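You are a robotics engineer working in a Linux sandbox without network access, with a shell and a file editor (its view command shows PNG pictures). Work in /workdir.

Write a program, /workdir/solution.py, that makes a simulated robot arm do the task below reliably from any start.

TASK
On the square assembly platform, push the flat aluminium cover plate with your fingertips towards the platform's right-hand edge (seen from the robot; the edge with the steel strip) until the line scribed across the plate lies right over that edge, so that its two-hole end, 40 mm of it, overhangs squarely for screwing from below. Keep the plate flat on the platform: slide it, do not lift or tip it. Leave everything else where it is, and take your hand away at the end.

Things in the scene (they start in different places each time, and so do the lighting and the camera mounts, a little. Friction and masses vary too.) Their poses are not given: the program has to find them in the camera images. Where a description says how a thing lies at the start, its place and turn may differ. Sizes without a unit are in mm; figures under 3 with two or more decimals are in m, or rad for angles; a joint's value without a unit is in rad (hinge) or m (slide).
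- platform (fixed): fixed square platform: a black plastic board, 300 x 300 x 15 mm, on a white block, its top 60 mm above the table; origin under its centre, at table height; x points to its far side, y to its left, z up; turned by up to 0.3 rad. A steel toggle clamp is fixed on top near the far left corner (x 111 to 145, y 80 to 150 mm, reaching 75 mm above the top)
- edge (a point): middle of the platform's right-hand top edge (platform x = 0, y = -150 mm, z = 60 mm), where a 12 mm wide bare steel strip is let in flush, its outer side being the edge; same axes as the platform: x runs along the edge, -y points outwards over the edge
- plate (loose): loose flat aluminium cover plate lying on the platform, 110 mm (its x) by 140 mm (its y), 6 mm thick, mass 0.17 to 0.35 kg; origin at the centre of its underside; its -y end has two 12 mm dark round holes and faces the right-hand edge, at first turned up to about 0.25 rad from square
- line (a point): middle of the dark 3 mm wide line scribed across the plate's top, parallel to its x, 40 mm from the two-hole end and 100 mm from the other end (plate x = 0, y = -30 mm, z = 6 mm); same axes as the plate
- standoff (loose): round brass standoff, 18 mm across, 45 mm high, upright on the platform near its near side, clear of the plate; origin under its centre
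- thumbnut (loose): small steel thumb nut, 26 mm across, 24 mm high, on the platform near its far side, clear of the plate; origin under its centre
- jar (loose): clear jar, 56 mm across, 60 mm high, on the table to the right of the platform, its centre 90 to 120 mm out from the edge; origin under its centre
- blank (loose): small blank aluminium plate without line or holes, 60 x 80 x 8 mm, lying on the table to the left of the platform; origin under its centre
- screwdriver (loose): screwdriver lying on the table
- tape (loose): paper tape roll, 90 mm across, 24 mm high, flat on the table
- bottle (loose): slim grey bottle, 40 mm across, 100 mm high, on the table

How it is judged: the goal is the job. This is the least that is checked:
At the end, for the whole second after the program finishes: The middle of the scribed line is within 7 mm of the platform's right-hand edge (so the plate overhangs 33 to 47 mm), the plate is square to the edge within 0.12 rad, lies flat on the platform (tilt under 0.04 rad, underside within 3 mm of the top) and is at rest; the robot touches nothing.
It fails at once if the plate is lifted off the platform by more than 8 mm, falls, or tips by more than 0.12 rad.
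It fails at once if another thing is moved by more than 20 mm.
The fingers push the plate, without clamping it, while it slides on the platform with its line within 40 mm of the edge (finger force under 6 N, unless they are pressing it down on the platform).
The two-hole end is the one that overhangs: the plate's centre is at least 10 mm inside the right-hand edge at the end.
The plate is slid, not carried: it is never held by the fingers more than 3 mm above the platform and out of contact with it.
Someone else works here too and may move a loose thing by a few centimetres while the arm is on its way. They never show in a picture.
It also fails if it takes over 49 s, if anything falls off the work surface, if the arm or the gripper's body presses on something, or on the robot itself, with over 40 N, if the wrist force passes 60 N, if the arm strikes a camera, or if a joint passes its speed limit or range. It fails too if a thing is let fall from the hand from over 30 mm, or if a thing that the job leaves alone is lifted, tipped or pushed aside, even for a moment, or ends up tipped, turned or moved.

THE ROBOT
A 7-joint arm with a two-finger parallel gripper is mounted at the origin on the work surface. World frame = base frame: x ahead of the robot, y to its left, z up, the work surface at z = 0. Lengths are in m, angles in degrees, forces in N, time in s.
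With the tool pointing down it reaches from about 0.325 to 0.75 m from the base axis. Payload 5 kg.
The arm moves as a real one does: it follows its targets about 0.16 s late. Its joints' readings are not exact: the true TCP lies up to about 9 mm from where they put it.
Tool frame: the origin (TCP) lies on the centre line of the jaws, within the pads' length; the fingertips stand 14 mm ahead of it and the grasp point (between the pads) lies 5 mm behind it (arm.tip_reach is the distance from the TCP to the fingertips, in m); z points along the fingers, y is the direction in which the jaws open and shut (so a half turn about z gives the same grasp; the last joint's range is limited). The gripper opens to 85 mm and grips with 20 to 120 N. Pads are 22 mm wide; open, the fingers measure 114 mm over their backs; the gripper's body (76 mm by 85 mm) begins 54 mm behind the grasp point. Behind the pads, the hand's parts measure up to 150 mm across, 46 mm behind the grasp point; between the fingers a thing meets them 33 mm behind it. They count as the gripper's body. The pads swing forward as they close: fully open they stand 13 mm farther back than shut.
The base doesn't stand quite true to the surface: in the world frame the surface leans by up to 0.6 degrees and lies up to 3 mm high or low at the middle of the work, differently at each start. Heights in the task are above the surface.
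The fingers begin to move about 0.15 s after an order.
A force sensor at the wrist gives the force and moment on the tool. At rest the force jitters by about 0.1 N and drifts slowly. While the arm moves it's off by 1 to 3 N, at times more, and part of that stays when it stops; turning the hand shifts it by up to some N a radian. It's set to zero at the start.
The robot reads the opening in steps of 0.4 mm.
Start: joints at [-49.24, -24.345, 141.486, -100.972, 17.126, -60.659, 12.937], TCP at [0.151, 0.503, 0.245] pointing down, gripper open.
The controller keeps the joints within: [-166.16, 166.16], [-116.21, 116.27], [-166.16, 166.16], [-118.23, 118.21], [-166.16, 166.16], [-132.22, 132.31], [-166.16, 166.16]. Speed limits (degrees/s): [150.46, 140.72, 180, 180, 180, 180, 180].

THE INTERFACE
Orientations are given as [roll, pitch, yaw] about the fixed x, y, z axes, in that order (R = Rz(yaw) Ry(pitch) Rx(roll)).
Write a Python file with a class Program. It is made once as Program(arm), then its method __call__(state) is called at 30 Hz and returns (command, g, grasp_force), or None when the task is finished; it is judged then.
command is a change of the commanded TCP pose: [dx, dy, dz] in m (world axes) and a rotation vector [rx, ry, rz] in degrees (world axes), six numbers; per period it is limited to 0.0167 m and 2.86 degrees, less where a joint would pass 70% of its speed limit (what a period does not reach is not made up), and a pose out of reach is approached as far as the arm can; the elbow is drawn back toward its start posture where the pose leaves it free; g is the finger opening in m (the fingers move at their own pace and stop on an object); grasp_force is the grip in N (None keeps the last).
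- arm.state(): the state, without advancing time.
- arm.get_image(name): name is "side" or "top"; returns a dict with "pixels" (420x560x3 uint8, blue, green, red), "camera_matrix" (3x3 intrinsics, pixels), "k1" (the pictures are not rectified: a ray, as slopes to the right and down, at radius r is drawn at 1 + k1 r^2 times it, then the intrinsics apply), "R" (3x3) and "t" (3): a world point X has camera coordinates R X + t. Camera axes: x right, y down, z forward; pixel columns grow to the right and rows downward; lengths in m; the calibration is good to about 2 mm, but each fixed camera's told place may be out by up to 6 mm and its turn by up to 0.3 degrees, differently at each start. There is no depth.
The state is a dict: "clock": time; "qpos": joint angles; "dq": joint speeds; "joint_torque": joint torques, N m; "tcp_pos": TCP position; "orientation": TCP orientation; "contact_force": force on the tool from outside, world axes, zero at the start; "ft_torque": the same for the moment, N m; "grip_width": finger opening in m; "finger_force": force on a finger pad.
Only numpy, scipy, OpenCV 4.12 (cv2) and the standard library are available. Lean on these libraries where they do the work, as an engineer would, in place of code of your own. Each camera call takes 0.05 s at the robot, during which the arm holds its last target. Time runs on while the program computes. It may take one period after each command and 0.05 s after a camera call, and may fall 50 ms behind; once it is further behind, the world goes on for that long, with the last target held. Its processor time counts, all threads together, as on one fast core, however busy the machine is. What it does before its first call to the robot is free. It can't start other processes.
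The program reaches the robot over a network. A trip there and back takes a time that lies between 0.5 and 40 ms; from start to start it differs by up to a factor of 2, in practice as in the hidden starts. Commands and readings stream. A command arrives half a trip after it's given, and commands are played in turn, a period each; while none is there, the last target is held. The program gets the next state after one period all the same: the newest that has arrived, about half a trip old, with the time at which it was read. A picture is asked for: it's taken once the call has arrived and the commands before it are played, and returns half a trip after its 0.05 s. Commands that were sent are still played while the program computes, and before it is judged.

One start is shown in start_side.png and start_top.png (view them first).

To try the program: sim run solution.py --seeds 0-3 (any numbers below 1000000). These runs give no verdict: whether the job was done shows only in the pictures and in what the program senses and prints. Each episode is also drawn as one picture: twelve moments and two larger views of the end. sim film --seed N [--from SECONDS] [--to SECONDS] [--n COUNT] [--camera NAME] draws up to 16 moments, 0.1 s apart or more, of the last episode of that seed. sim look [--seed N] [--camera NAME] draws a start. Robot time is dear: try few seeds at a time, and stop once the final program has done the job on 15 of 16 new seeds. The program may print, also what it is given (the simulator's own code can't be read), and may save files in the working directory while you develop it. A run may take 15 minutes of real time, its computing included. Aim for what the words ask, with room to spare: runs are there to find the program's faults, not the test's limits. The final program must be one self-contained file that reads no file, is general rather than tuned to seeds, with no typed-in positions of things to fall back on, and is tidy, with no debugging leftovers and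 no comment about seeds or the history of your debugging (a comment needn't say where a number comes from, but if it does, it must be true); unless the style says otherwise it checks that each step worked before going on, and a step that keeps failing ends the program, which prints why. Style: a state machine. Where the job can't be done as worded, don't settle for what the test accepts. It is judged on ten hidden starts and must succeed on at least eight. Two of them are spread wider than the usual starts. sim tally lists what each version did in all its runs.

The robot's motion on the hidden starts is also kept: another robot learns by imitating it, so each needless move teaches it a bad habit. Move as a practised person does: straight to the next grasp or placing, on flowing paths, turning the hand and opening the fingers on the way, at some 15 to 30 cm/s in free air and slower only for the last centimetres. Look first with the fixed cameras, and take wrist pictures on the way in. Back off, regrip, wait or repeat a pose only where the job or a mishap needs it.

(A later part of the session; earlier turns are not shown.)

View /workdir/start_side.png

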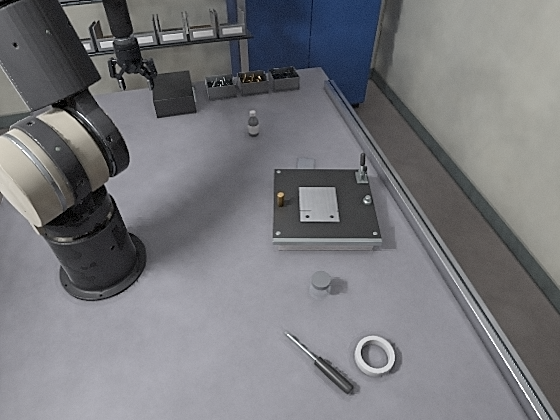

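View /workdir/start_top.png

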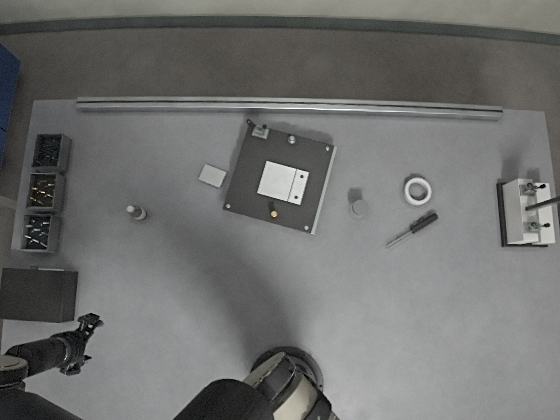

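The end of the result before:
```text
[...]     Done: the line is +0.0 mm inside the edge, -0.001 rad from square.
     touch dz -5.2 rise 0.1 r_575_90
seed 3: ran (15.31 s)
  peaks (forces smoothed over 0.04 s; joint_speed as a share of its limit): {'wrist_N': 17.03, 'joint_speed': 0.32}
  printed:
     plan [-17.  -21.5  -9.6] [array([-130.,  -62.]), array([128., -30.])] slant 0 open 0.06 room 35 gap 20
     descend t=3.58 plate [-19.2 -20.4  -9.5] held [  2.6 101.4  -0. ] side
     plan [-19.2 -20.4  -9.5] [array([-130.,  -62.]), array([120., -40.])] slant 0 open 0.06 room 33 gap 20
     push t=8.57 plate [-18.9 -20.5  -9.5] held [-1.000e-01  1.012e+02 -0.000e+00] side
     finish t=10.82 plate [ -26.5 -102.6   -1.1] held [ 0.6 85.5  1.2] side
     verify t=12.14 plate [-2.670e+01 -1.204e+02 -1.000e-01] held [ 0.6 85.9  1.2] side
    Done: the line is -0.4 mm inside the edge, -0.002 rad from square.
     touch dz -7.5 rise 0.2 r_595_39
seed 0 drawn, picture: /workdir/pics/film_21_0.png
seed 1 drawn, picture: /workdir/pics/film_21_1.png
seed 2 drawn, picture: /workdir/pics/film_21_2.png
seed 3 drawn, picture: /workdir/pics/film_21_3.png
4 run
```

```bash
cd /workdir; cat > tq.py <<'E'
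import pickle,sys,numpy as np
np.set_printoptions(precision=1,suppress=True,linewidth=200)
L=pickle.load(open(sys.argv[1],'rb'));a,b=map(float,sys.argv[2:4]);k=int(sys.argv[4])
for n,s,t in L['tr'][::k]:
    if a<=s['clock']<=b: print(n[:5],'%.2f'%s['clock'],t[:3]*1e3,s['tcp_pos']*1e3,s['qpos'].round(),s['dq'].round(),s['contact_force'],'%.1f'%s['finger_force'],s['orientation'])
E
python3 tq.py data/r_548_10.pkl 0 4.5 3;python3 tq.py data/r_548_10.pkl 4.5 14 12; python3 tq.py data/r_595_39.pkl 0 14 6
```

```text
appro 0.00 [151.  502.7 245.1] [151.  502.7 245.1] [ -49.  -24.  141. -101.   17.  -61.   13.] [-0.  0.  0.  0.  0.  0.  0.] [0. 0. 0.] 0.0 [180.    0.   73.3]
appro 0.20 [151.6 502.  245. ] [151.  502.7 245.1] [ -49.  -24.  141. -101.   17.  -61.   13.] [-0. -0. -0. -0.  0.  0.  0.] [-0.  -0.  -0.1] 0.0 [180.    0.   73.3]
appro 0.30 [153.5 499.9 244.6] [151.  502.7 245.2] [ -49.  -24.  141. -101.   17.  -61.   13.] [-0.  0.  0.  0.  0.  0. -1.] [-0.  0.  0.] 0.0 [180.    0.   73.3]
appro 0.40 [157.7 495.2 243.6] [151.5 502.  244.9] [ -49.  -24.  141. -101.   17.  -61.   13.] [-0.  2.  0. -3. -1.  2. -2.] [-0.   0.3  0.2] 0.0 [180.    0.   73.4]
appro 0.50 [164.5 487.6 242.1] [153.8 499.  243.9] [ -49.  -24.  141. -102.   17.  -60.   12.] [-1.  4. -1. -7. -2.  3. -5.] [-0.3  0.9  0.3] 0.0 [179.9   0.1  73.7]
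appro 0.60 [174.  476.9 239.9] [158.8 493.5 242.8] [ -49.  -23.  141. -103.   17.  -60.   12.] [ -2.   8.  -1. -12.  -4.   6.  -9.] [-0.1  0.7 -0.2] 0.0 [179.9   0.1  74.1]
appro 0.70 [186.3 463.1 237.1] [166.5 485.1 241.3] [ -50.  -22.  141. -104.   16.  -59.   11.] [ -4.  11.  -1. -16.  -6.   8. -12.] [-0.2  0.3 -0.8] 0.0 [179.9   0.   74.6]
appro 0.80 [201.1 446.4 233.7] [176.7 473.9 239.4] [ -50.  -21.  141. -106.   15.  -58.    9.] [ -5.  14.  -2. -20.  -7.  10. -16.] [-0.4  0.1  0.2] 0.0 [180.    0.   75.4]
appro 0.90 [217.9 427.6 229.9] [189.3 459.9 236.7] [ -51.  -20.  141. -108.   15.  -57.    7.] [ -8.  16.  -2. -23.  -9.  11. -21.] [-0.1  1.   0.2] 0.0 [-180.    -0.    76.4]
appro 1.00 [235.8 407.6 225.9] [204.1 443.2 233.5] [ -52.  -18.  141. -110.   14.  -56.    5.] [-11.  17.  -2. -25. -10.  12. -25.] [-0.1  0.2  0.8] 0.0 [-180.    -0.    77.6]
appro 1.10 [253.9 387.2 221.7] [220.7 424.6 229.9] [ -53.  -16.  140. -113.   13.  -55.    2.] [-14.  17.  -2. -24. -10.  12. -28.] [-0.7  0.5 -0.2] 0.0 [-179.9   -0.1   78.9]
appro 1.20 [272.1 366.8 217.6] [238.3 404.9 226.1] [ -55.  -15.  140. -115.   12.  -54.   -1.] [-18.  15.  -1. -22.  -9.  11. -32.] [ 0.2  0.4 -0.3] 0.0 [-179.8   -0.1   80.3]
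appro 1.30 [290.2 346.4 213.5] [256.5 385.3 222.4] [ -57.  -13.  141. -117.   11.  -53.   -4.] [-34.  13.  20. -14. -16.   7. -16.] [ 0.4 -0.4  1.2] 0.0 [-179.9   -0.2   81.6]
appro 1.40 [308.4 326.  209.3] [270.5 371.2 218.7] [ -63.  -12.  146. -118.    8.  -52.   -4.] [-80.  12.  91.  -2. -27.   3.   3.] [ 1.   0.7 -0.1] 0.0 [180.    0.1  83. ]
appro 1.50 [326.6 305.6 205.2] [283.2 356.5 214.8] [ -72.  -11.  156. -118.    6.  -52.   -4.] [-100.    8.   92.   -0.  -21.    4.  -11.] [-0.8  1.4 -0.5] 0.0 [-179.8    0.    85. ]
appro 1.60 [344.7 285.2 201.1] [304.9 334.9 212.5] [ -81.  -11.  163. -118.    4.  -52.   -6.] [-77.   1.  43.  -0. -10.   5. -32.] [-0.3  1.9 -1. ] 0.0 [-179.7   -0.4   85.8]
appro 1.70 [362.9 264.9 197. ] [328.4 312.2 210.1] [ -87.  -11.  165. -118.    4.  -51.  -10.] [-45.  -5.   8.   0.  -1.   6. -45.] [ 0.2 -0.5 -0.3] 0.0 [-179.7   -0.5   86.3]
appro 1.80 [381.1 244.5 192.8] [347.6 293.  206.2] [ -91.  -12.  166. -118.    4.  -50.  -15.] [-34.  -8.   2.   0.  -0.   7. -50.] [-0.1  1.3  0.8] 0.0 [-179.9   -0.4   87.7]
appro 1.90 [399.2 224.1 188.7] [364.  274.4 201.4] [ -94.  -12.  166. -118.    4.  -50.  -20.] [-33. -10.  -1.   0.   4.   7. -54.] [0.8 1.2 0.8] 0.0 [-180.    -0.2   89.6]
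appro 2.00 [417.4 203.7 184.6] [380.1 252.8 195.9] [ -98.  -14.  166. -118.    5.  -49.  -26.] [-35. -11.  -4.   1.   5.   6. -56.] [ 0.3  0.9 -0.5] 0.0 [-179.9    0.    91.2]
appro 2.10 [435.5 183.3 180.4] [397.8 231.5 191.6] [-101.  -15.  165. -117.    5.  -49.  -31.] [-37. -13.  -3.   8.   5.   5. -57.] [ 0.5  0.9 -0.4] 0.0 [-179.9    0.1   92.7]
appro 2.20 [453.5 163.2 176.2] [416.2 211.4 187.7] [-105.  -16.  165. -116.    6.  -48.  -37.] [-39. -16.  -1.  12.   6.   3. -57.] [ 1.4  1.5 -1. ] 0.0 [-179.9    0.1   94.1]
appro 2.30 [470.5 144.1 171.4] [434.2 191.  183.6] [-109.  -18.  165. -115.    6.  -48.  -43.] [-40. -18.  -0.  15.   6.   2. -56.] [1.4 1.2 0.2] 0.0 [-179.9    0.1   95.5]
appro 2.40 [485.7 127.  165.7] [452.  170.7 179.1] [-113.  -20.  165. -113.    7.  -48.  -49.] [-39. -19.  -0.  17.   6.   1. -54.] [1.1 0.2 0.9] 0.0 [-179.9    0.2   96.8]
appro 2.50 [498.4 112.8 158.6] [468.6 151.5 174. ] [-117.  -22.  165. -112.    7.  -48.  -54.] [-35. -20.  -0.  17.   6.   2. -49.] [1.2 1.2 0. ] 0.0 [-179.9    0.2   98. ]
appro 2.60 [508.3 101.6 150.3] [483.3 134.2 167.8] [-120.  -24.  165. -110.    8.  -47.  -58.] [-30. -20.   0.  15.   7.   4. -42.] [0.5 1.2 0.3] 0.0 [-179.9    0.3   99.1]
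appro 2.70 [515.6  93.5 141.3] [495.4 120.  160.4] [-123.  -26.  165. -109.    9.  -47.  -62.] [-24. -19.  -0.  12.   7.   6. -35.] [1.  0.2 0.6] 0.0 [-179.9    0.3  100. ]
appro 2.80 [520.1  88.4 132.1] [504.8 108.9 151.8] [-125.  -28.  165. -108.    9.  -46.  -65.] [-17. -18.  -1.   9.   8.   8. -28.] [0.8 0.6 0.7] 0.0 [-179.9    0.3  100.7]
appro 2.90 [522.3  85.9 123.6] [511.4 101.  142.6] [-126.  -29.  165. -107.   10.  -45.  -68.] [-11. -16.  -2.   5.   8.  10. -21.] [ 0.4  1.  -0. ] 0.0 [-179.8    0.3  101.3]
appro 3.00 [523.1  85.1 116.1] [515.5  96.2 133.5] [-127.  -31.  165. -107.   11.  -44.  -70.] [ -6. -14.  -1.   2.   8.  10. -15.] [ 0.5  0.3 -0.2] 0.0 [-179.8    0.4  101.6]
appro 3.10 [523.1  85.  110.2] [517.5  94.8 125. ] [-127.  -32.  164. -107.   12.  -43.  -71.] [ -1. -11.  -1.   0.   7.  10. -10.] [ 0.7  0.7 -0.3] 0.0 [-179.8    0.3  101.9]
appro 3.20 [523.1  85.  106.1] [518.6  95.5 117.9] [-127.  -33.  164. -107.   12.  -42.  -72.] [ 0. -9. -1.  0.  6.  9. -7.] [ 1.3  1.  -0.4] 0.0 [-179.8    0.3  102.1]
appro 3.30 [523.1  85.  103.5] [519.1  96.  112.4] [-127.  -34.  164. -107.   13.  -41.  -72.] [ 1. -6. -1. -1.  5.  6. -5.] [ 0.7  1.  -0.3] 0.0 [-179.8    0.3  102.2]
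appro 3.40 [523.1  85.  101.9] [518.9  95.9 108.5] [-127.  -34.  164. -107.   13.  -41.  -73.] [ 1. -4. -3. -1.  5.  4. -5.] [0.6 0.8 0.1] 0.0 [-179.8    0.3  102.2]
desce 3.55 [523.1  85.  100.7] [519.1  95.8 105.4] [-127.  -35.  163. -107.   14.  -40.  -74.] [ 2. -3. -4. -0.  4.  2. -4.] [ 1.1  1.4 -0.4] 0.0 [-179.9    0.3  102.1]
desce 3.65 [523.2  85.1  99.4] [519.1  96.  104.2] [-127.  -35.  163. -107.   15.  -40.  -74.] [ 2. -2. -2. -0.  4.  1. -4.] [ 1.   1.1 -0.4] 0.0 [-179.9    0.3  102.2]
desce 3.75 [523.3  85.2  98.1] [519.1  96.2 103.2] [-126.  -35.  163. -107.   15.  -40.  -74.] [ 2. -2. -3. -0.  4.  1. -4.] [ 1.2  1.3 -0.4] 0.0 [-179.9    0.2  102.2]
desce 3.85 [523.4  85.3  96.8] [519.2  96.  101.9] [-126.  -36.  163. -107.   15.  -40.  -75.] [ 2. -3. -4.  0.  4.  1. -4.] [ 0.9  1.4 -0.5] 0.0 [-179.9    0.3  102.2]
desce 3.95 [523.6  85.4  95.6] [519.1  95.8 100.3] [-126.  -36.  162. -107.   16.  -40.  -75.] [ 2. -3. -3.  0.  4.  1. -4.] [ 0.6  1.1 -0.3] 0.0 [-179.8    0.3  102.1]
desce 4.05 [523.7  85.6  94.6] [518.9  95.7  98.6] [-126.  -36.  162. -107.   16.  -40.  -76.] [ 2. -3. -3.  0.  4.  1. -4.] [ 0.6  1.4 -0.1] 0.0 [-179.8    0.3  102.2]
desce 4.15 [523.9  85.7  93.6] [518.8  95.6  97.2] [-126.  -36.  162. -107.   17.  -40.  -76.] [ 2. -2. -3. -0.  4.  1. -4.] [ 0.8  1.1 -0.1] 0.0 [-179.7    0.4  102.2]
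desce 4.25 [524.   85.9  92.8] [518.9  95.6  96.2] [-126.  -37.  161. -107.   17.  -40.  -76.] [ 1. -2. -3.  1.  4.  1. -4.] [ 0.7  0.8 -0.3] 0.0 [-179.7    0.4  102.2]
desce 4.35 [524.   85.9  92.1] [519.3  96.   95.5] [-125.  -37.  161. -107.   17.  -39.  -77.] [ 1. -2. -2.  1.  3.  1. -3.] [ 0.5  1.2 -0.1] 0.0 [-179.8    0.3  102.2]
desce 4.45 [524.1  86.   91.5] [519.5  96.2  94.8] [-125.  -37.  161. -107.   18.  -39.  -77.] [ 1. -2. -2.  0.  3.  1. -3.] [ 0.4  0.9 -0.2] 0.0 [-179.8    0.3  102.2]
touch 4.55 [524.1  86.   91. ] [519.6  96.4  94.1] [-125.  -37.  161. -107.   18.  -39.  -77.] [ 1. -2. -2.  0.  3.  0. -3.] [ 0.7  1.  -0.2] 0.0 [-179.8    0.3  102.2]
touch 4.95 [524.1  86.   89. ] [519.8  96.5  92.1] [-125.  -38.  160. -107.   19.  -39.  -78.] [ 1. -1. -2.  0.  3.  0. -3.] [0.6 0.7 0.1] 0.0 [-179.8    0.3  102.2]
touch 5.35 [524.1  86.   87. ] [519.8  96.5  90. ] [-124.  -38.  159. -107.   20.  -39.  -79.] [ 1. -1. -2.  0.  2.  0. -2.] [0.7 1.  0.2] 0.0 [-179.8    0.3  102.2]
touch 5.75 [524.1  86.   85. ] [519.8  96.5  88. ] [-124.  -39.  158. -107.   21.  -39.  -80.] [ 1. -1. -1.  0.  2.  0. -2.] [0.6 1.2 0.3] 0.0 [-179.8    0.3  102.2]
touch 6.15 [524.1  86.   83. ] [519.8  96.5  86. ] [-124.  -39.  158. -107.   22.  -39.  -81.] [ 0. -1. -1.  0.  2.  0. -2.] [0.5 1.  0.1] 0.0 [-179.8    0.3  102.2]
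touch 6.55 [524.1  86.   81. ] [519.8  96.5  84. ] [-124.  -40.  158. -107.   23.  -38.  -82.] [ 0. -1. -1. -0.  2.  0. -1.] [0.6 1.2 0.1] 0.0 [-179.8    0.3  102.2]
touch 6.95 [524.1  86.   79. ] [519.8  96.5  82. ] [-123.  -40.  157. -107.   23.  -38.  -82.] [ 0. -1. -1.  0.  1.  0. -1.] [0.8 1.3 0.1] 0.0 [-179.8    0.3  102.2]
touch 7.35 [524.1  86.   77. ] [519.8  96.5  80. ] [-123.  -40.  157. -107.   24.  -38.  -83.] [ 0. -1. -0. -0.  1.  1. -1.] [0.5 0.7 0.2] 0.0 [-179.8    0.3  102.2]
touch 7.75 [524.1  86.   75. ] [519.8  96.5  78. ] [-123.  -41.  157. -107.   24.  -38.  -83.] [ 0. -1. -0. -0.  1.  1. -1.] [0.8 0.7 0.5] 0.0 [-179.8    0.3  102.2]
touch 8.15 [524.1  86.   73. ] [519.8  96.5  76. ] [-123.  -41.  157. -107.   25.  -38.  -83.] [ 0. -1. -0.  0.  1.  0. -1.] [1.  0.9 0.5] 0.0 [-179.8    0.3  102.2]
touch 8.55 [524.1  86.   71. ] [519.8  96.5  74. ] [-123.  -41.  157. -107.   25.  -37.  -84.] [-0. -1. -0.  0.  1.  1. -1.] [0.6 1.  0.4] 0.0 [-179.8    0.3  102.2]
push 9.00 [524.2  85.2  74.5] [519.9  96.4  75.5] [-123.  -41.  156. -107.   25.  -38.  -84.] [ 1.  2. -1.  0. -0. -1.  0.] [ 0.6  0.9 -0.1] 0.0 [-179.8    0.3  102.2]
push 9.40 [526.9  73.   74.5] [521.   92.   76.7] [-123.  -41.  156. -106.   25.  -38.  -85.] [-4. -0.  0.  0. -0. -0. -4.] [ 0.4  1.3 -0.5] 0.0 [-179.8    0.3  102.3]
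push 9.80 [532.4  45.3  74.5] [525.6  69.1  76.6] [-126.  -41.  157. -106.   25.  -38.  -87.] [-9.  0.  1.  1. -2. -0. -8.] [0.4 0.6 0.7] 0.0 [-179.8    0.3  102.5]
push 10.20 [538.2  15.4  74.5] [531.3  39.2  76.7] [-130.  -41.  157. -106.   24.  -38.  -91.] [-10.  -0.   1.   2.  -2.  -1. -10.] [0.9 2.  0.3] 0.3 [-179.8    0.3  103.6]
push 10.60 [542.9  -4.6  74.5] [536.8  13.3  76.6] [-133.  -42.  157. -105.   24.  -38.  -94.] [-6. -1.  0.  2. -0. -1. -6.] [1.2 2.6 2.6] 1.6 [-179.8    0.3  104.5]
finis 11.06 [544.7 -11.6  74.5] [540.    1.2  76.4] [-135.  -42.  157. -104.   24.  -39.  -96.] [-1. -0. -0.  1.  0. -0. -2.] [0.2 3.4 5.4] 2.7 [-179.8    0.3  104.8]
finis 11.46 [546.2 -18.6  74.5] [541.2  -3.6  76.5] [-135.  -42.  157. -104.   24.  -39.  -97.] [-2. -1. -1.  1.  1. -1. -3.] [0.7 2.8 4.3] 2.2 [-179.8    0.3  104.8]
finis 11.86 [547.7 -29.9  74.5] [542.8 -14.3  76.5] [-137.  -42.  157. -104.   24.  -39.  -98.] [-4. -0.  0.  1.  0. -1. -4.] [0.3 2.6 4.2] 2.1 [-179.8    0.3  105. ]
finis 12.26 [548.4 -35.4  74.5] [543.9 -23.5  76.6] [-138.  -42.  157. -103.   24.  -39.  -99.] [-1. -0. -0.  1. -0. -0. -2.] [0.4 3.1 4. ] 2.0 [-179.8    0.3  105.3]
finis 12.66 [548.5 -35.6  74.5] [544.2 -25.3  76.6] [-138.  -43.  157. -103.   24.  -39. -100.] [ 0. -0. -1.  0.  1. -0. -1.] [0.4 3.  4.4] 2.0 [-179.8    0.3  105.3]
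finis 13.16 [547.8 -35.6  74.5] [544.2 -25.1  76.6] [-138.  -43.  157. -103.   25.  -39. -100.] [ 1. -0. -1. -0.  1.  0. -0.] [0.5 1.  0.3] 0.0 [-179.8    0.3  105.3]
finis 13.56 [546.6 -35.5  74.5] [542.6 -25.1  76.4] [-137.  -43.  156. -104.   25.  -39. -100.] [ 0.  0. -1. -1.  1.  1. -0.] [1.  1.2 0.4] 0.0 [-179.7    0.3  105.1]
finis 13.96 [546.4 -35.5  74.5] [542.1 -25.   76.5] [-137.  -43.  156. -104.   25.  -39. -100.] [ 0. -0. -0. -0.  1. -0. -0.] [ 0.8  1.3 -0.1] 0.0 [-179.8    0.3  105. ]
appro 0.00 [151.1 502.5 245. ] [151.  502.5 245. ] [ -49.  -24.  141. -101.   17.  -61.   13.] [ 0.  0. -0. -0.  0. -0. -0.] [0. 0. 0.] 0.0 [180.    0.   73.3]
appro 0.30 [154.  500.  244.5] [151.  502.5 245. ] [ -49.  -24.  141. -101.   17.  -61.   13.] [ 0.  0.  0. -0.  0. -0. -1.] [-0.2  0.2 -0. ] 0.0 [180.    0.   73.3]
appro 0.50 [166.4 489.  242.1] [154.5 499.2 243.9] [ -49.  -24.  141. -102.   17.  -60.   12.] [-2.  3. -1. -6. -2.  3. -5.] [-0.7 -0.7 -0. ] 0.0 [179.9   0.1  73.5]
appro 0.70 [191.3 467.2 237.3] [168.7 487.  241.5] [ -50.  -23.  141. -103.   16.  -59.   11.] [ -7.   8.  -1. -13.  -4.   7. -11.] [-0.1  0.3 -0.2] 0.0 [179.9   0.   73.8]
appro 0.90 [227.5 435.4 230.3] [194.9 464.4 237.1] [ -52.  -21.  141. -107.   16.  -58.    8.] [-13.  10.  -1. -18.  -5.  10. -19.] [-0.1  1.  -1. ] 0.0 [-180.    -0.    74.3]
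appro 1.10 [268.7 399.3 222.4] [231.  432.9 230.5] [ -56.  -19.  141. -110.   15.  -56.    3.] [-22.   9.   0. -16.  -4.  10. -27.] [ 0.1  0.3 -0.8] 0.0 [-179.9   -0.1   75.2]
appro 1.30 [310.2 362.9 214.4] [272.4 397.1 223.2] [ -61.  -18.  141. -113.   14.  -54.   -3.] [-31.   3.   3. -10.  -1.   9. -34.] [-0.  -0.3 -0.5] 0.0 [-179.8   -0.2   76. ]
appro 1.50 [351.7 326.5 206.5] [314.3 360.7 215.6] [ -68.  -18.  142. -114.   14.  -52.  -10.] [-38.  -4.   6.  -3.   2.   7. -39.] [-0.7 -0.1 -1.1] 0.0 [-179.9   -0.3   77. ]
appro 1.70 [393.2 290.1 198.5] [355.6 323.2 207.3] [ -76.  -19.  143. -114.   15.  -51.  -18.] [-44. -10.   9.   5.   5.   4. -41.] [ 0.2 -0.1  0.7] 0.0 [-179.9   -0.2   77.9]
appro 1.90 [434.7 253.6 190.5] [397.2 286.5 199.4] [ -85.  -22.  146. -112.   16.  -51.  -27.] [-47. -14.  11.  12.   6.   2. -42.] [-0.1 -0.7 -1.5] 0.0 [180.   -0.1  78.8]
appro 2.10 [476.2 217.2 182.5] [439.  250.  191.5] [ -95.  -25.  148. -109.   17.  -50.  -35.] [-48. -17.  11.  18.   5.  -0. -41.] [-1.3 -0.3 -0.1] 0.0 [179.9  -0.2  79.7]
appro 2.30 [517.2 181.2 174.3] [480.7 213.3 183.7] [-104.  -29.  150. -105.   18.  -51.  -43.] [-46. -19.  11.  24.   4.  -5. -38.] [ 0.7 -0.4 -0.4] 0.0 [179.8  -0.1  80.6]
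appro 2.50 [552.6 150.2 163.4] [521.3 177.  175.2] [-113.  -33.  152. -100.   19.  -52.  -50.] [-41. -21.   9.  27.   3.  -6. -32.] [-0.2 -0.7 -0.3] 0.0 [179.8  -0.1  81.5]
appro 2.70 [576.5 129.2 147.4] [555.6 145.4 163.4] [-120.  -37.  154.  -95.   19.  -53.  -56.] [-30. -20.   8.  22.   3.  -2. -23.] [ 0.6 -0.2 -1.3] 0.0 [179.8  -0.   82.1]
appro 2.90 [588.1 119.  129.2] [577.5 124.  146.8] [-125.  -40.  155.  -91.   20.  -53.  -60.] [-18. -16.   6.  12.   3.   4. -14.] [-0.3 -0.4 -1. ] 0.0 [179.9   0.1  82.6]
appro 3.10 [590.5 116.9 114. ] [587.9 116.8 128.4] [-127.  -43.  156.  -90.   20.  -52.  -62.] [ -5. -10.   4.   3.   3.   7.  -6.] [-0.8 -0.6 -0.6] 0.0 [180.    0.1  83. ]
appro 3.30 [590.5 116.9 105.1] [590.1 118.3 114. ] [-128.  -44.  157.  -90.   21.  -50.  -62.] [-1. -5.  2. -0.  3.  6. -2.] [-0.1 -0.3 -0.6] 0.0 [180.    0.   83.4]
appro 3.50 [590.5 116.9 101.5] [590.6 118.5 106.1] [-128.  -45.  157.  -90.   22.  -49.  -63.] [-1. -3.  1. -1.  2.  3. -1.] [-0.1 -0.4 -0.4] 0.0 [179.9  -0.1  83.4]
desce 3.75 [590.2 117.   99. ] [590.7 117.6 102.1] [-128.  -46.  157.  -90.   22.  -49.  -63.] [-0. -1. -0. -0.  1.  1. -1.] [-0.4  0.2 -0.4] 0.0 [180.   -0.   83.3]
desce 3.95 [589.6 117.3  96.4] [590.4 117.4  99.4] [-128.  -46.  157.  -90.   22.  -49.  -63.] [-0. -1.  0. -1.  1.  2. -1.] [-0.1  0.2 -0.4] 0.0 [180.   -0.   83.3]
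desce 4.15 [588.9 117.6  94.2] [589.6 116.8  96.4] [-128.  -46.  157.  -90.   22.  -48.  -63.] [ 0. -1. -0. -1.  1.  2. -1.] [-0.2 -0.2 -0.4] 0.0 [-180.     0.    83.3]
desce 4.35 [588.3 117.8  92.5] [588.8 117.7  94.3] [-128.  -46.  157.  -90.   22.  -48.  -63.] [ 1. -1.  0. -1.  1.  1. -0.] [-0.5 -0.3 -0.4] 0.0 [-180.    -0.    83.4]
touch 4.55 [588.1 117.9  91.4] [588.1 118.5  92.6] [-128.  -46.  157.  -91.   23.  -48.  -64.] [ 0. -1. -0. -0.  1.  1. -1.] [-0.5 -0.1 -0. ] 0.0 [-180.    -0.    83.4]
touch 4.75 [588.1 117.9  90.4] [588.1 118.2  91.5] [-128.  -46.  157.  -91.   23.  -48.  -64.] [ 0. -1. -0. -0.  1.  0. -1.] [-0.4 -0.  -0.2] 0.0 [-180.    -0.    83.4]
touch 4.95 [588.1 117.9  89.4] [588.1 118.1  90.5] [-128.  -47.  157.  -91.   23.  -47.  -64.] [ 0. -1. -0. -0.  1.  1. -0.] [-0.7  0.1 -0.2] 0.0 [-180.     0.    83.4]
touch 5.15 [588.1 117.9  88.4] [588.1 118.2  89.5] [-128.  -47.  157.  -91.   23.  -47.  -64.] [ 0. -1. -0. -0.  1.  0. -0.] [-0.2 -0.  -0.4] 0.0 [180.    0.   83.4]
touch 5.35 [588.1 117.9  87.4] [588.1 118.1  88.5] [-128.  -47.  157.  -91.   23.  -47.  -64.] [-0. -1. -0. -0.  0.  1. -1.] [-0.1  0.2 -0.5] 0.0 [180.    0.   83.4]
touch 5.55 [588.1 117.9  86.4] [588.1 118.1  87.5] [-128.  -47.  157.  -91.   23.  -47.  -64.] [ 0. -1. -0. -0.  0.  1. -1.] [ 0.1 -0.1 -0.6] 0.0 [180.    0.   83.4]
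touch 5.75 [588.1 117.9  85.4] [588.1 118.1  86.5] [-128.  -47.  157.  -91.   23.  -47.  -64.] [-0. -1. -0. -0.  0.  0. -0.] [ 0.2  0.  -0.3] 0.0 [180.    0.   83.4]
touch 5.95 [588.1 117.9  84.4] [588.1 118.2  85.5] [-128.  -47.  157.  -91.   23.  -47.  -64.] [ 0. -1.  0. -0.  0.  1. -0.] [ 0.1 -0.1 -0.5] 0.0 [180.    0.   83.4]
touch 6.15 [588.1 117.9  83.4] [588.1 118.2  84.5] [-128.  -47.  157.  -91.   23.  -47.  -64.] [-0. -0. -0. -0.  0.  1. -0.] [-0.1  0.2 -0.4] 0.0 [180.    0.   83.4]
touch 6.35 [588.1 117.9  82.4] [588.1 118.3  83.5] [-128.  -47.  157.  -91.   24.  -47.  -64.] [-0. -0.  0. -0.  0.  0. -0.] [-0.   0.3 -0.4] 0.0 [180.    0.   83.4]
touch 6.55 [588.1 117.9  81.4] [588.1 118.3  82.6] [-128.  -48.  157.  -91.   24.  -47.  -64.] [ 0. -1.  0. -0.  0.  0. -0.] [-0.2  0.1 -0.1] 0.0 [180.    0.   83.4]
touch 6.75 [588.1 117.9  80.4] [588.1 118.3  81.6] [-128.  -48.  157.  -91.   24.  -47.  -64.] [ 0. -1. -0. -0.  0.  1. -0.] [-0.   0.3  0.1] 0.0 [180.    0.   83.4]
touch 6.95 [588.1 117.9  79.4] [588.2 118.2  80.7] [-128.  -48.  157.  -91.   24.  -46.  -64.] [-0. -1.  0.  0.  0.  0. -0.] [-0.4  0.2 -0.2] 0.0 [180.    0.   83.4]
touch 7.15 [588.1 117.9  78.4] [588.1 118.1  79.6] [-128.  -48.  157.  -91.   24.  -46.  -65.] [-0. -1.  0. -0.  0.  1. -0.] [-0.1 -0.2 -0.5] 0.0 [180.    0.   83.4]
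touch 7.35 [588.1 117.9  77.4] [588.1 118.1  78.5] [-128.  -48.  157.  -91.   24.  -46.  -65.] [-0. -0.  0. -0.  0.  1. -0.] [-0.4 -0.2 -0.3] 0.0 [180.    0.   83.4]
touch 7.55 [588.1 117.9  76.4] [588.1 118.1  77.5] [-128.  -48.  157.  -91.   24.  -46.  -65.] [-0. -0.  0. -0.  0.  1. -0.] [-0.2 -0.3 -0.6] 0.0 [180.    0.   83.4]
touch 7.75 [588.1 117.9  75.4] [588.1 118.1  76.5] [-128.  -48.  157.  -91.   24.  -46.  -65.] [-0. -1.  0.  0.  0.  1. -0.] [-0.2 -0.2 -0.4] 0.0 [180.    0.   83.4]
touch 7.95 [588.1 117.9  74.4] [588.1 118.1  75.5] [-128.  -48.  157.  -91.   24.  -46.  -65.] [-0. -0.  0. -0.  0.  0. -0.] [-0.2 -0.2 -0.3] 0.0 [180.    0.   83.4]
touch 8.15 [588.1 117.9  73.4] [588.1 118.1  74.5] [-128.  -48.  157.  -91.   24.  -46.  -65.] [-0. -1.  0.  0.  0.  0. -0.] [-0.2 -0.3 -0.5] 0.0 [180.    0.   83.4]
touch 8.35 [588.1 117.9  72.4] [588.1 118.1  73.5] [-128.  -48.  157.  -91.   24.  -46.  -65.] [-0. -0.  0. -0.  0.  1. -0.] [-0.1 -0.3 -0.4] 0.0 [180.    0.   83.4]
push 8.60 [588.1 117.8  74.4] [588.2 118.1  72.8] [-128.  -49.  157.  -91.   24.  -46.  -65.] [ 0.  0.  0. -0. -0.  0.  0.] [-3.4  0.6 14.1] 7.4 [180.    0.   83.4]
push 8.80 [587.9 116.3  74.5] [587.9 118.   73.7] [-128.  -48.  157.  -91.   24.  -46.  -65.] [-0.  1. -1. -0.  0. -1.  0.] [-0.4  0.1 -0.6] 0.0 [-180.    -0.    83.4]
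push 9.00 [587.2 110.9  74.5] [587.5 116.7  74.4] [-128.  -48.  157.  -91.   24.  -46.  -65.] [-1.  1. -0. -1.  0.  0. -2.] [ 0.2  0.  -0.7] 0.0 [-180.    -0.    83.5]
push 9.20 [585.6 100.9  74.5] [586.8 110.1  74.6] [-129.  -48.  157.  -91.   24.  -46.  -66.] [-3.  2. -0. -3. -1.  2. -4.] [-0.3  0.1 -0.4] 0.0 [-180.     0.    83.5]
push 9.40 [582.7  87.5  74.5] [585.3  99.5  74.7] [-129.  -48.  157.  -92.   24.  -45.  -67.] [-5.  3.  2. -5. -1.  3. -8.] [-0.1  0.6 -0.4] 0.3 [180.    0.   83.9]
push 9.60 [578.9  73.2  74.5] [582.3  86.2  74.8] [-130.  -47.  157.  -94.   24.  -44.  -69.] [ -6.   4.   2.  -7.  -3.   4. -12.] [-0.3  0.3 -0.3] 0.2 [180.    0.   85.1]
push 9.80 [575.1  59.   74.5] [578.6  72.   74.9] [-132.  -46.  158.  -95.   23.  -44.  -72.] [ -6.   4.   3.  -7.  -3.   4. -15.] [-0.4  0.7 -0.4] 0.2 [180.   -0.   87.1]
push 10.00 [572.4  45.1  74.5] [575.   58.   74.9] [-133.  -45.  159.  -96.   22.  -43.  -75.] [ -6.   3.   3.  -5.  -3.   3. -15.] [-0.1  0.4 -1.1] 0.2 [180.   -0.   89.5]
push 10.20 [571.1  33.3  74.5] [572.4  44.3  74.9] [-134.  -45.  159.  -97.   22.  -42.  -77.] [ -6.   2.   1.  -3.  -1.   2. -12.] [-0.5  0.4 -0.6] 0.2 [180.   -0.   91.3]
push 10.40 [570.9  25.1  74.5] [571.2  32.7  74.8] [-135.  -45.  159.  -97.   22.  -42.  -79.] [-5.  0.  0. -1. -0.  1. -8.] [-0.4  0.9 -0.5] 0.3 [180.    0.   92.4]
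push 10.60 [571.1  20.5  74.5] [570.9  25.2  74.6] [-136.  -45.  159.  -98.   22.  -42.  -81.] [-2.  0.  0. -0.  0.  0. -4.] [-0.4  0.8  0.7] 0.7 [-180.     0.    92.9]
finis 10.86 [571.2  17.8  74.5] [571.4  20.1  75. ] [-136.  -45.  159.  -98.   22.  -42.  -81.] [-1. -0. -1.  0.  1. -0. -2.] [-0.1  0.5 -0.5] 0.2 [180.  -0.  93.]
finis 11.06 [571.3  15.   74.5] [571.3  18.2  74.7] [-136.  -45.  159.  -98.   22.  -42.  -82.] [-1. -0. -1. -0.  1.  0. -2.] [-0.5  1.1  1.6] 0.8 [180.  -0.  93.]
finis 11.26 [571.1  11.1  74.5] [571.4  15.   74.7] [-137.  -45.  159.  -98.   22.  -42.  -82.] [-2. -0. -0.  0.  1. -0. -3.] [-0.4  1.   1.1] 0.9 [180.    0.   93.1]
finis 11.46 [570.9   7.4  74.5] [571.4  11.1  74.8] [-137.  -45.  159.  -98.   23.  -42.  -83.] [-2. -0. -0. -0.  0.  0. -4.] [-0.6  0.6 -0.3] 0.5 [180.   -0.   93.3]
finis 11.66 [570.7   4.5  74.5] [570.8   7.2  74.7] [-137.  -45.  159.  -98.   23.  -42.  -84.] [-1.  0. -0. -0.  0. -0. -4.] [-0.3  0.8  0.9] 0.7 [-180.     0.    93.6]
finis 11.86 [570.5   3.3  74.5] [570.4   4.6  74.6] [-138.  -45.  158.  -98.   23.  -42.  -85.] [-1.  0. -0. -0.  1. -0. -3.] [-0.3  0.8  0.3] 0.6 [-180.     0.    93.9]
finis 12.06 [570.5   3.2  74.5] [570.4   3.5  74.9] [-138.  -45.  158.  -98.   23.  -42.  -85.] [ 0. -0. -1.  0.  1.  0. -1.] [-0.4  0.5 -0.7] 0.2 [-180.    -0.    94.1]
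withd 12.31 [570.5   3.5  74.5] [570.4   2.7  74.8] [-138.  -45.  158.  -98.   23.  -42.  -85.] [ 0. -0. -1.  0.  1.  0. -1.] [0.  0.7 0.2] 0.5 [-180.    0.   94.]
withd 12.51 [570.4   5.1  77.1] [570.5   3.5  74.8] [-137.  -45.  158.  -98.   23.  -42.  -85.] [ 1.  0. -1. -0.  1.  0. -0.] [-0.5  0.1 -0.7] 0.0 [180.   0.  94.]
withd 12.71 [570.2   7.5  90.6] [569.5   4.8  77.4] [-137.  -45.  158.  -98.   23.  -42.  -85.] [ 3.  3. -3.  0.  0. -5.  1.] [-0.2  0.1 -0.9] 0.0 [-179.9    0.1   94.1]
withd 12.91 [570.1   9.8 119.3] [569.2   7.3  92.8] [-136.  -43.  157.  -98.   23.  -44.  -85.] [  6.  12.  -8.   2.  -4. -14.   3.] [ 0.5  0.1 -1.4] 0.0 [-179.8    0.1   94. ]
withd 13.11 [570.   11.  155.3] [570.2  10.5 123.9] [-135.  -40.  155.  -97.   22.  -48.  -84.] [  8.  17. -11.   5.  -6. -21.   5.] [-0.6 -0.3 -0.7] 0.0 [180.   -0.   94.1]
withd 13.31 [570.   11.1 184.2] [570.8  12.5 160. ] [-133.  -37.  152.  -96.   21.  -52.  -83.] [  7.  15. -10.   7.  -6. -21.   4.] [-0.8 -0.4  0. ] 0.0 [179.8  -0.2  94.1]
withd 13.51 [570.   11.1 198. ] [571.1  13.  187.9] [-132.  -35.  151.  -94.   20.  -56.  -82.] [  4.   8.  -6.   5.  -4. -13.   2.] [ 0.3  0.5 -0.3] 0.0 [179.7  -0.3  94.1]
withd 13.71 [570.   11.1 200.5] [570.2  11.9 198.5] [-131.  -34.  150.  -94.   19.  -58.  -82.] [ 1.  0. -2.  2. -1. -4.  0.] [-0.3 -0.1 -0.3] 0.0 [179.9  -0.1  94.1]
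withd 13.91 [570.   11.1 200.5] [569.7  11.  199.8] [-131.  -34.  150.  -93.   19.  -58.  -82.] [ 0. -0. -1.  0.  0. -1.  0.] [-0.3  0.  -0.5] 0.0 [-179.9    0.1   94.1]
```

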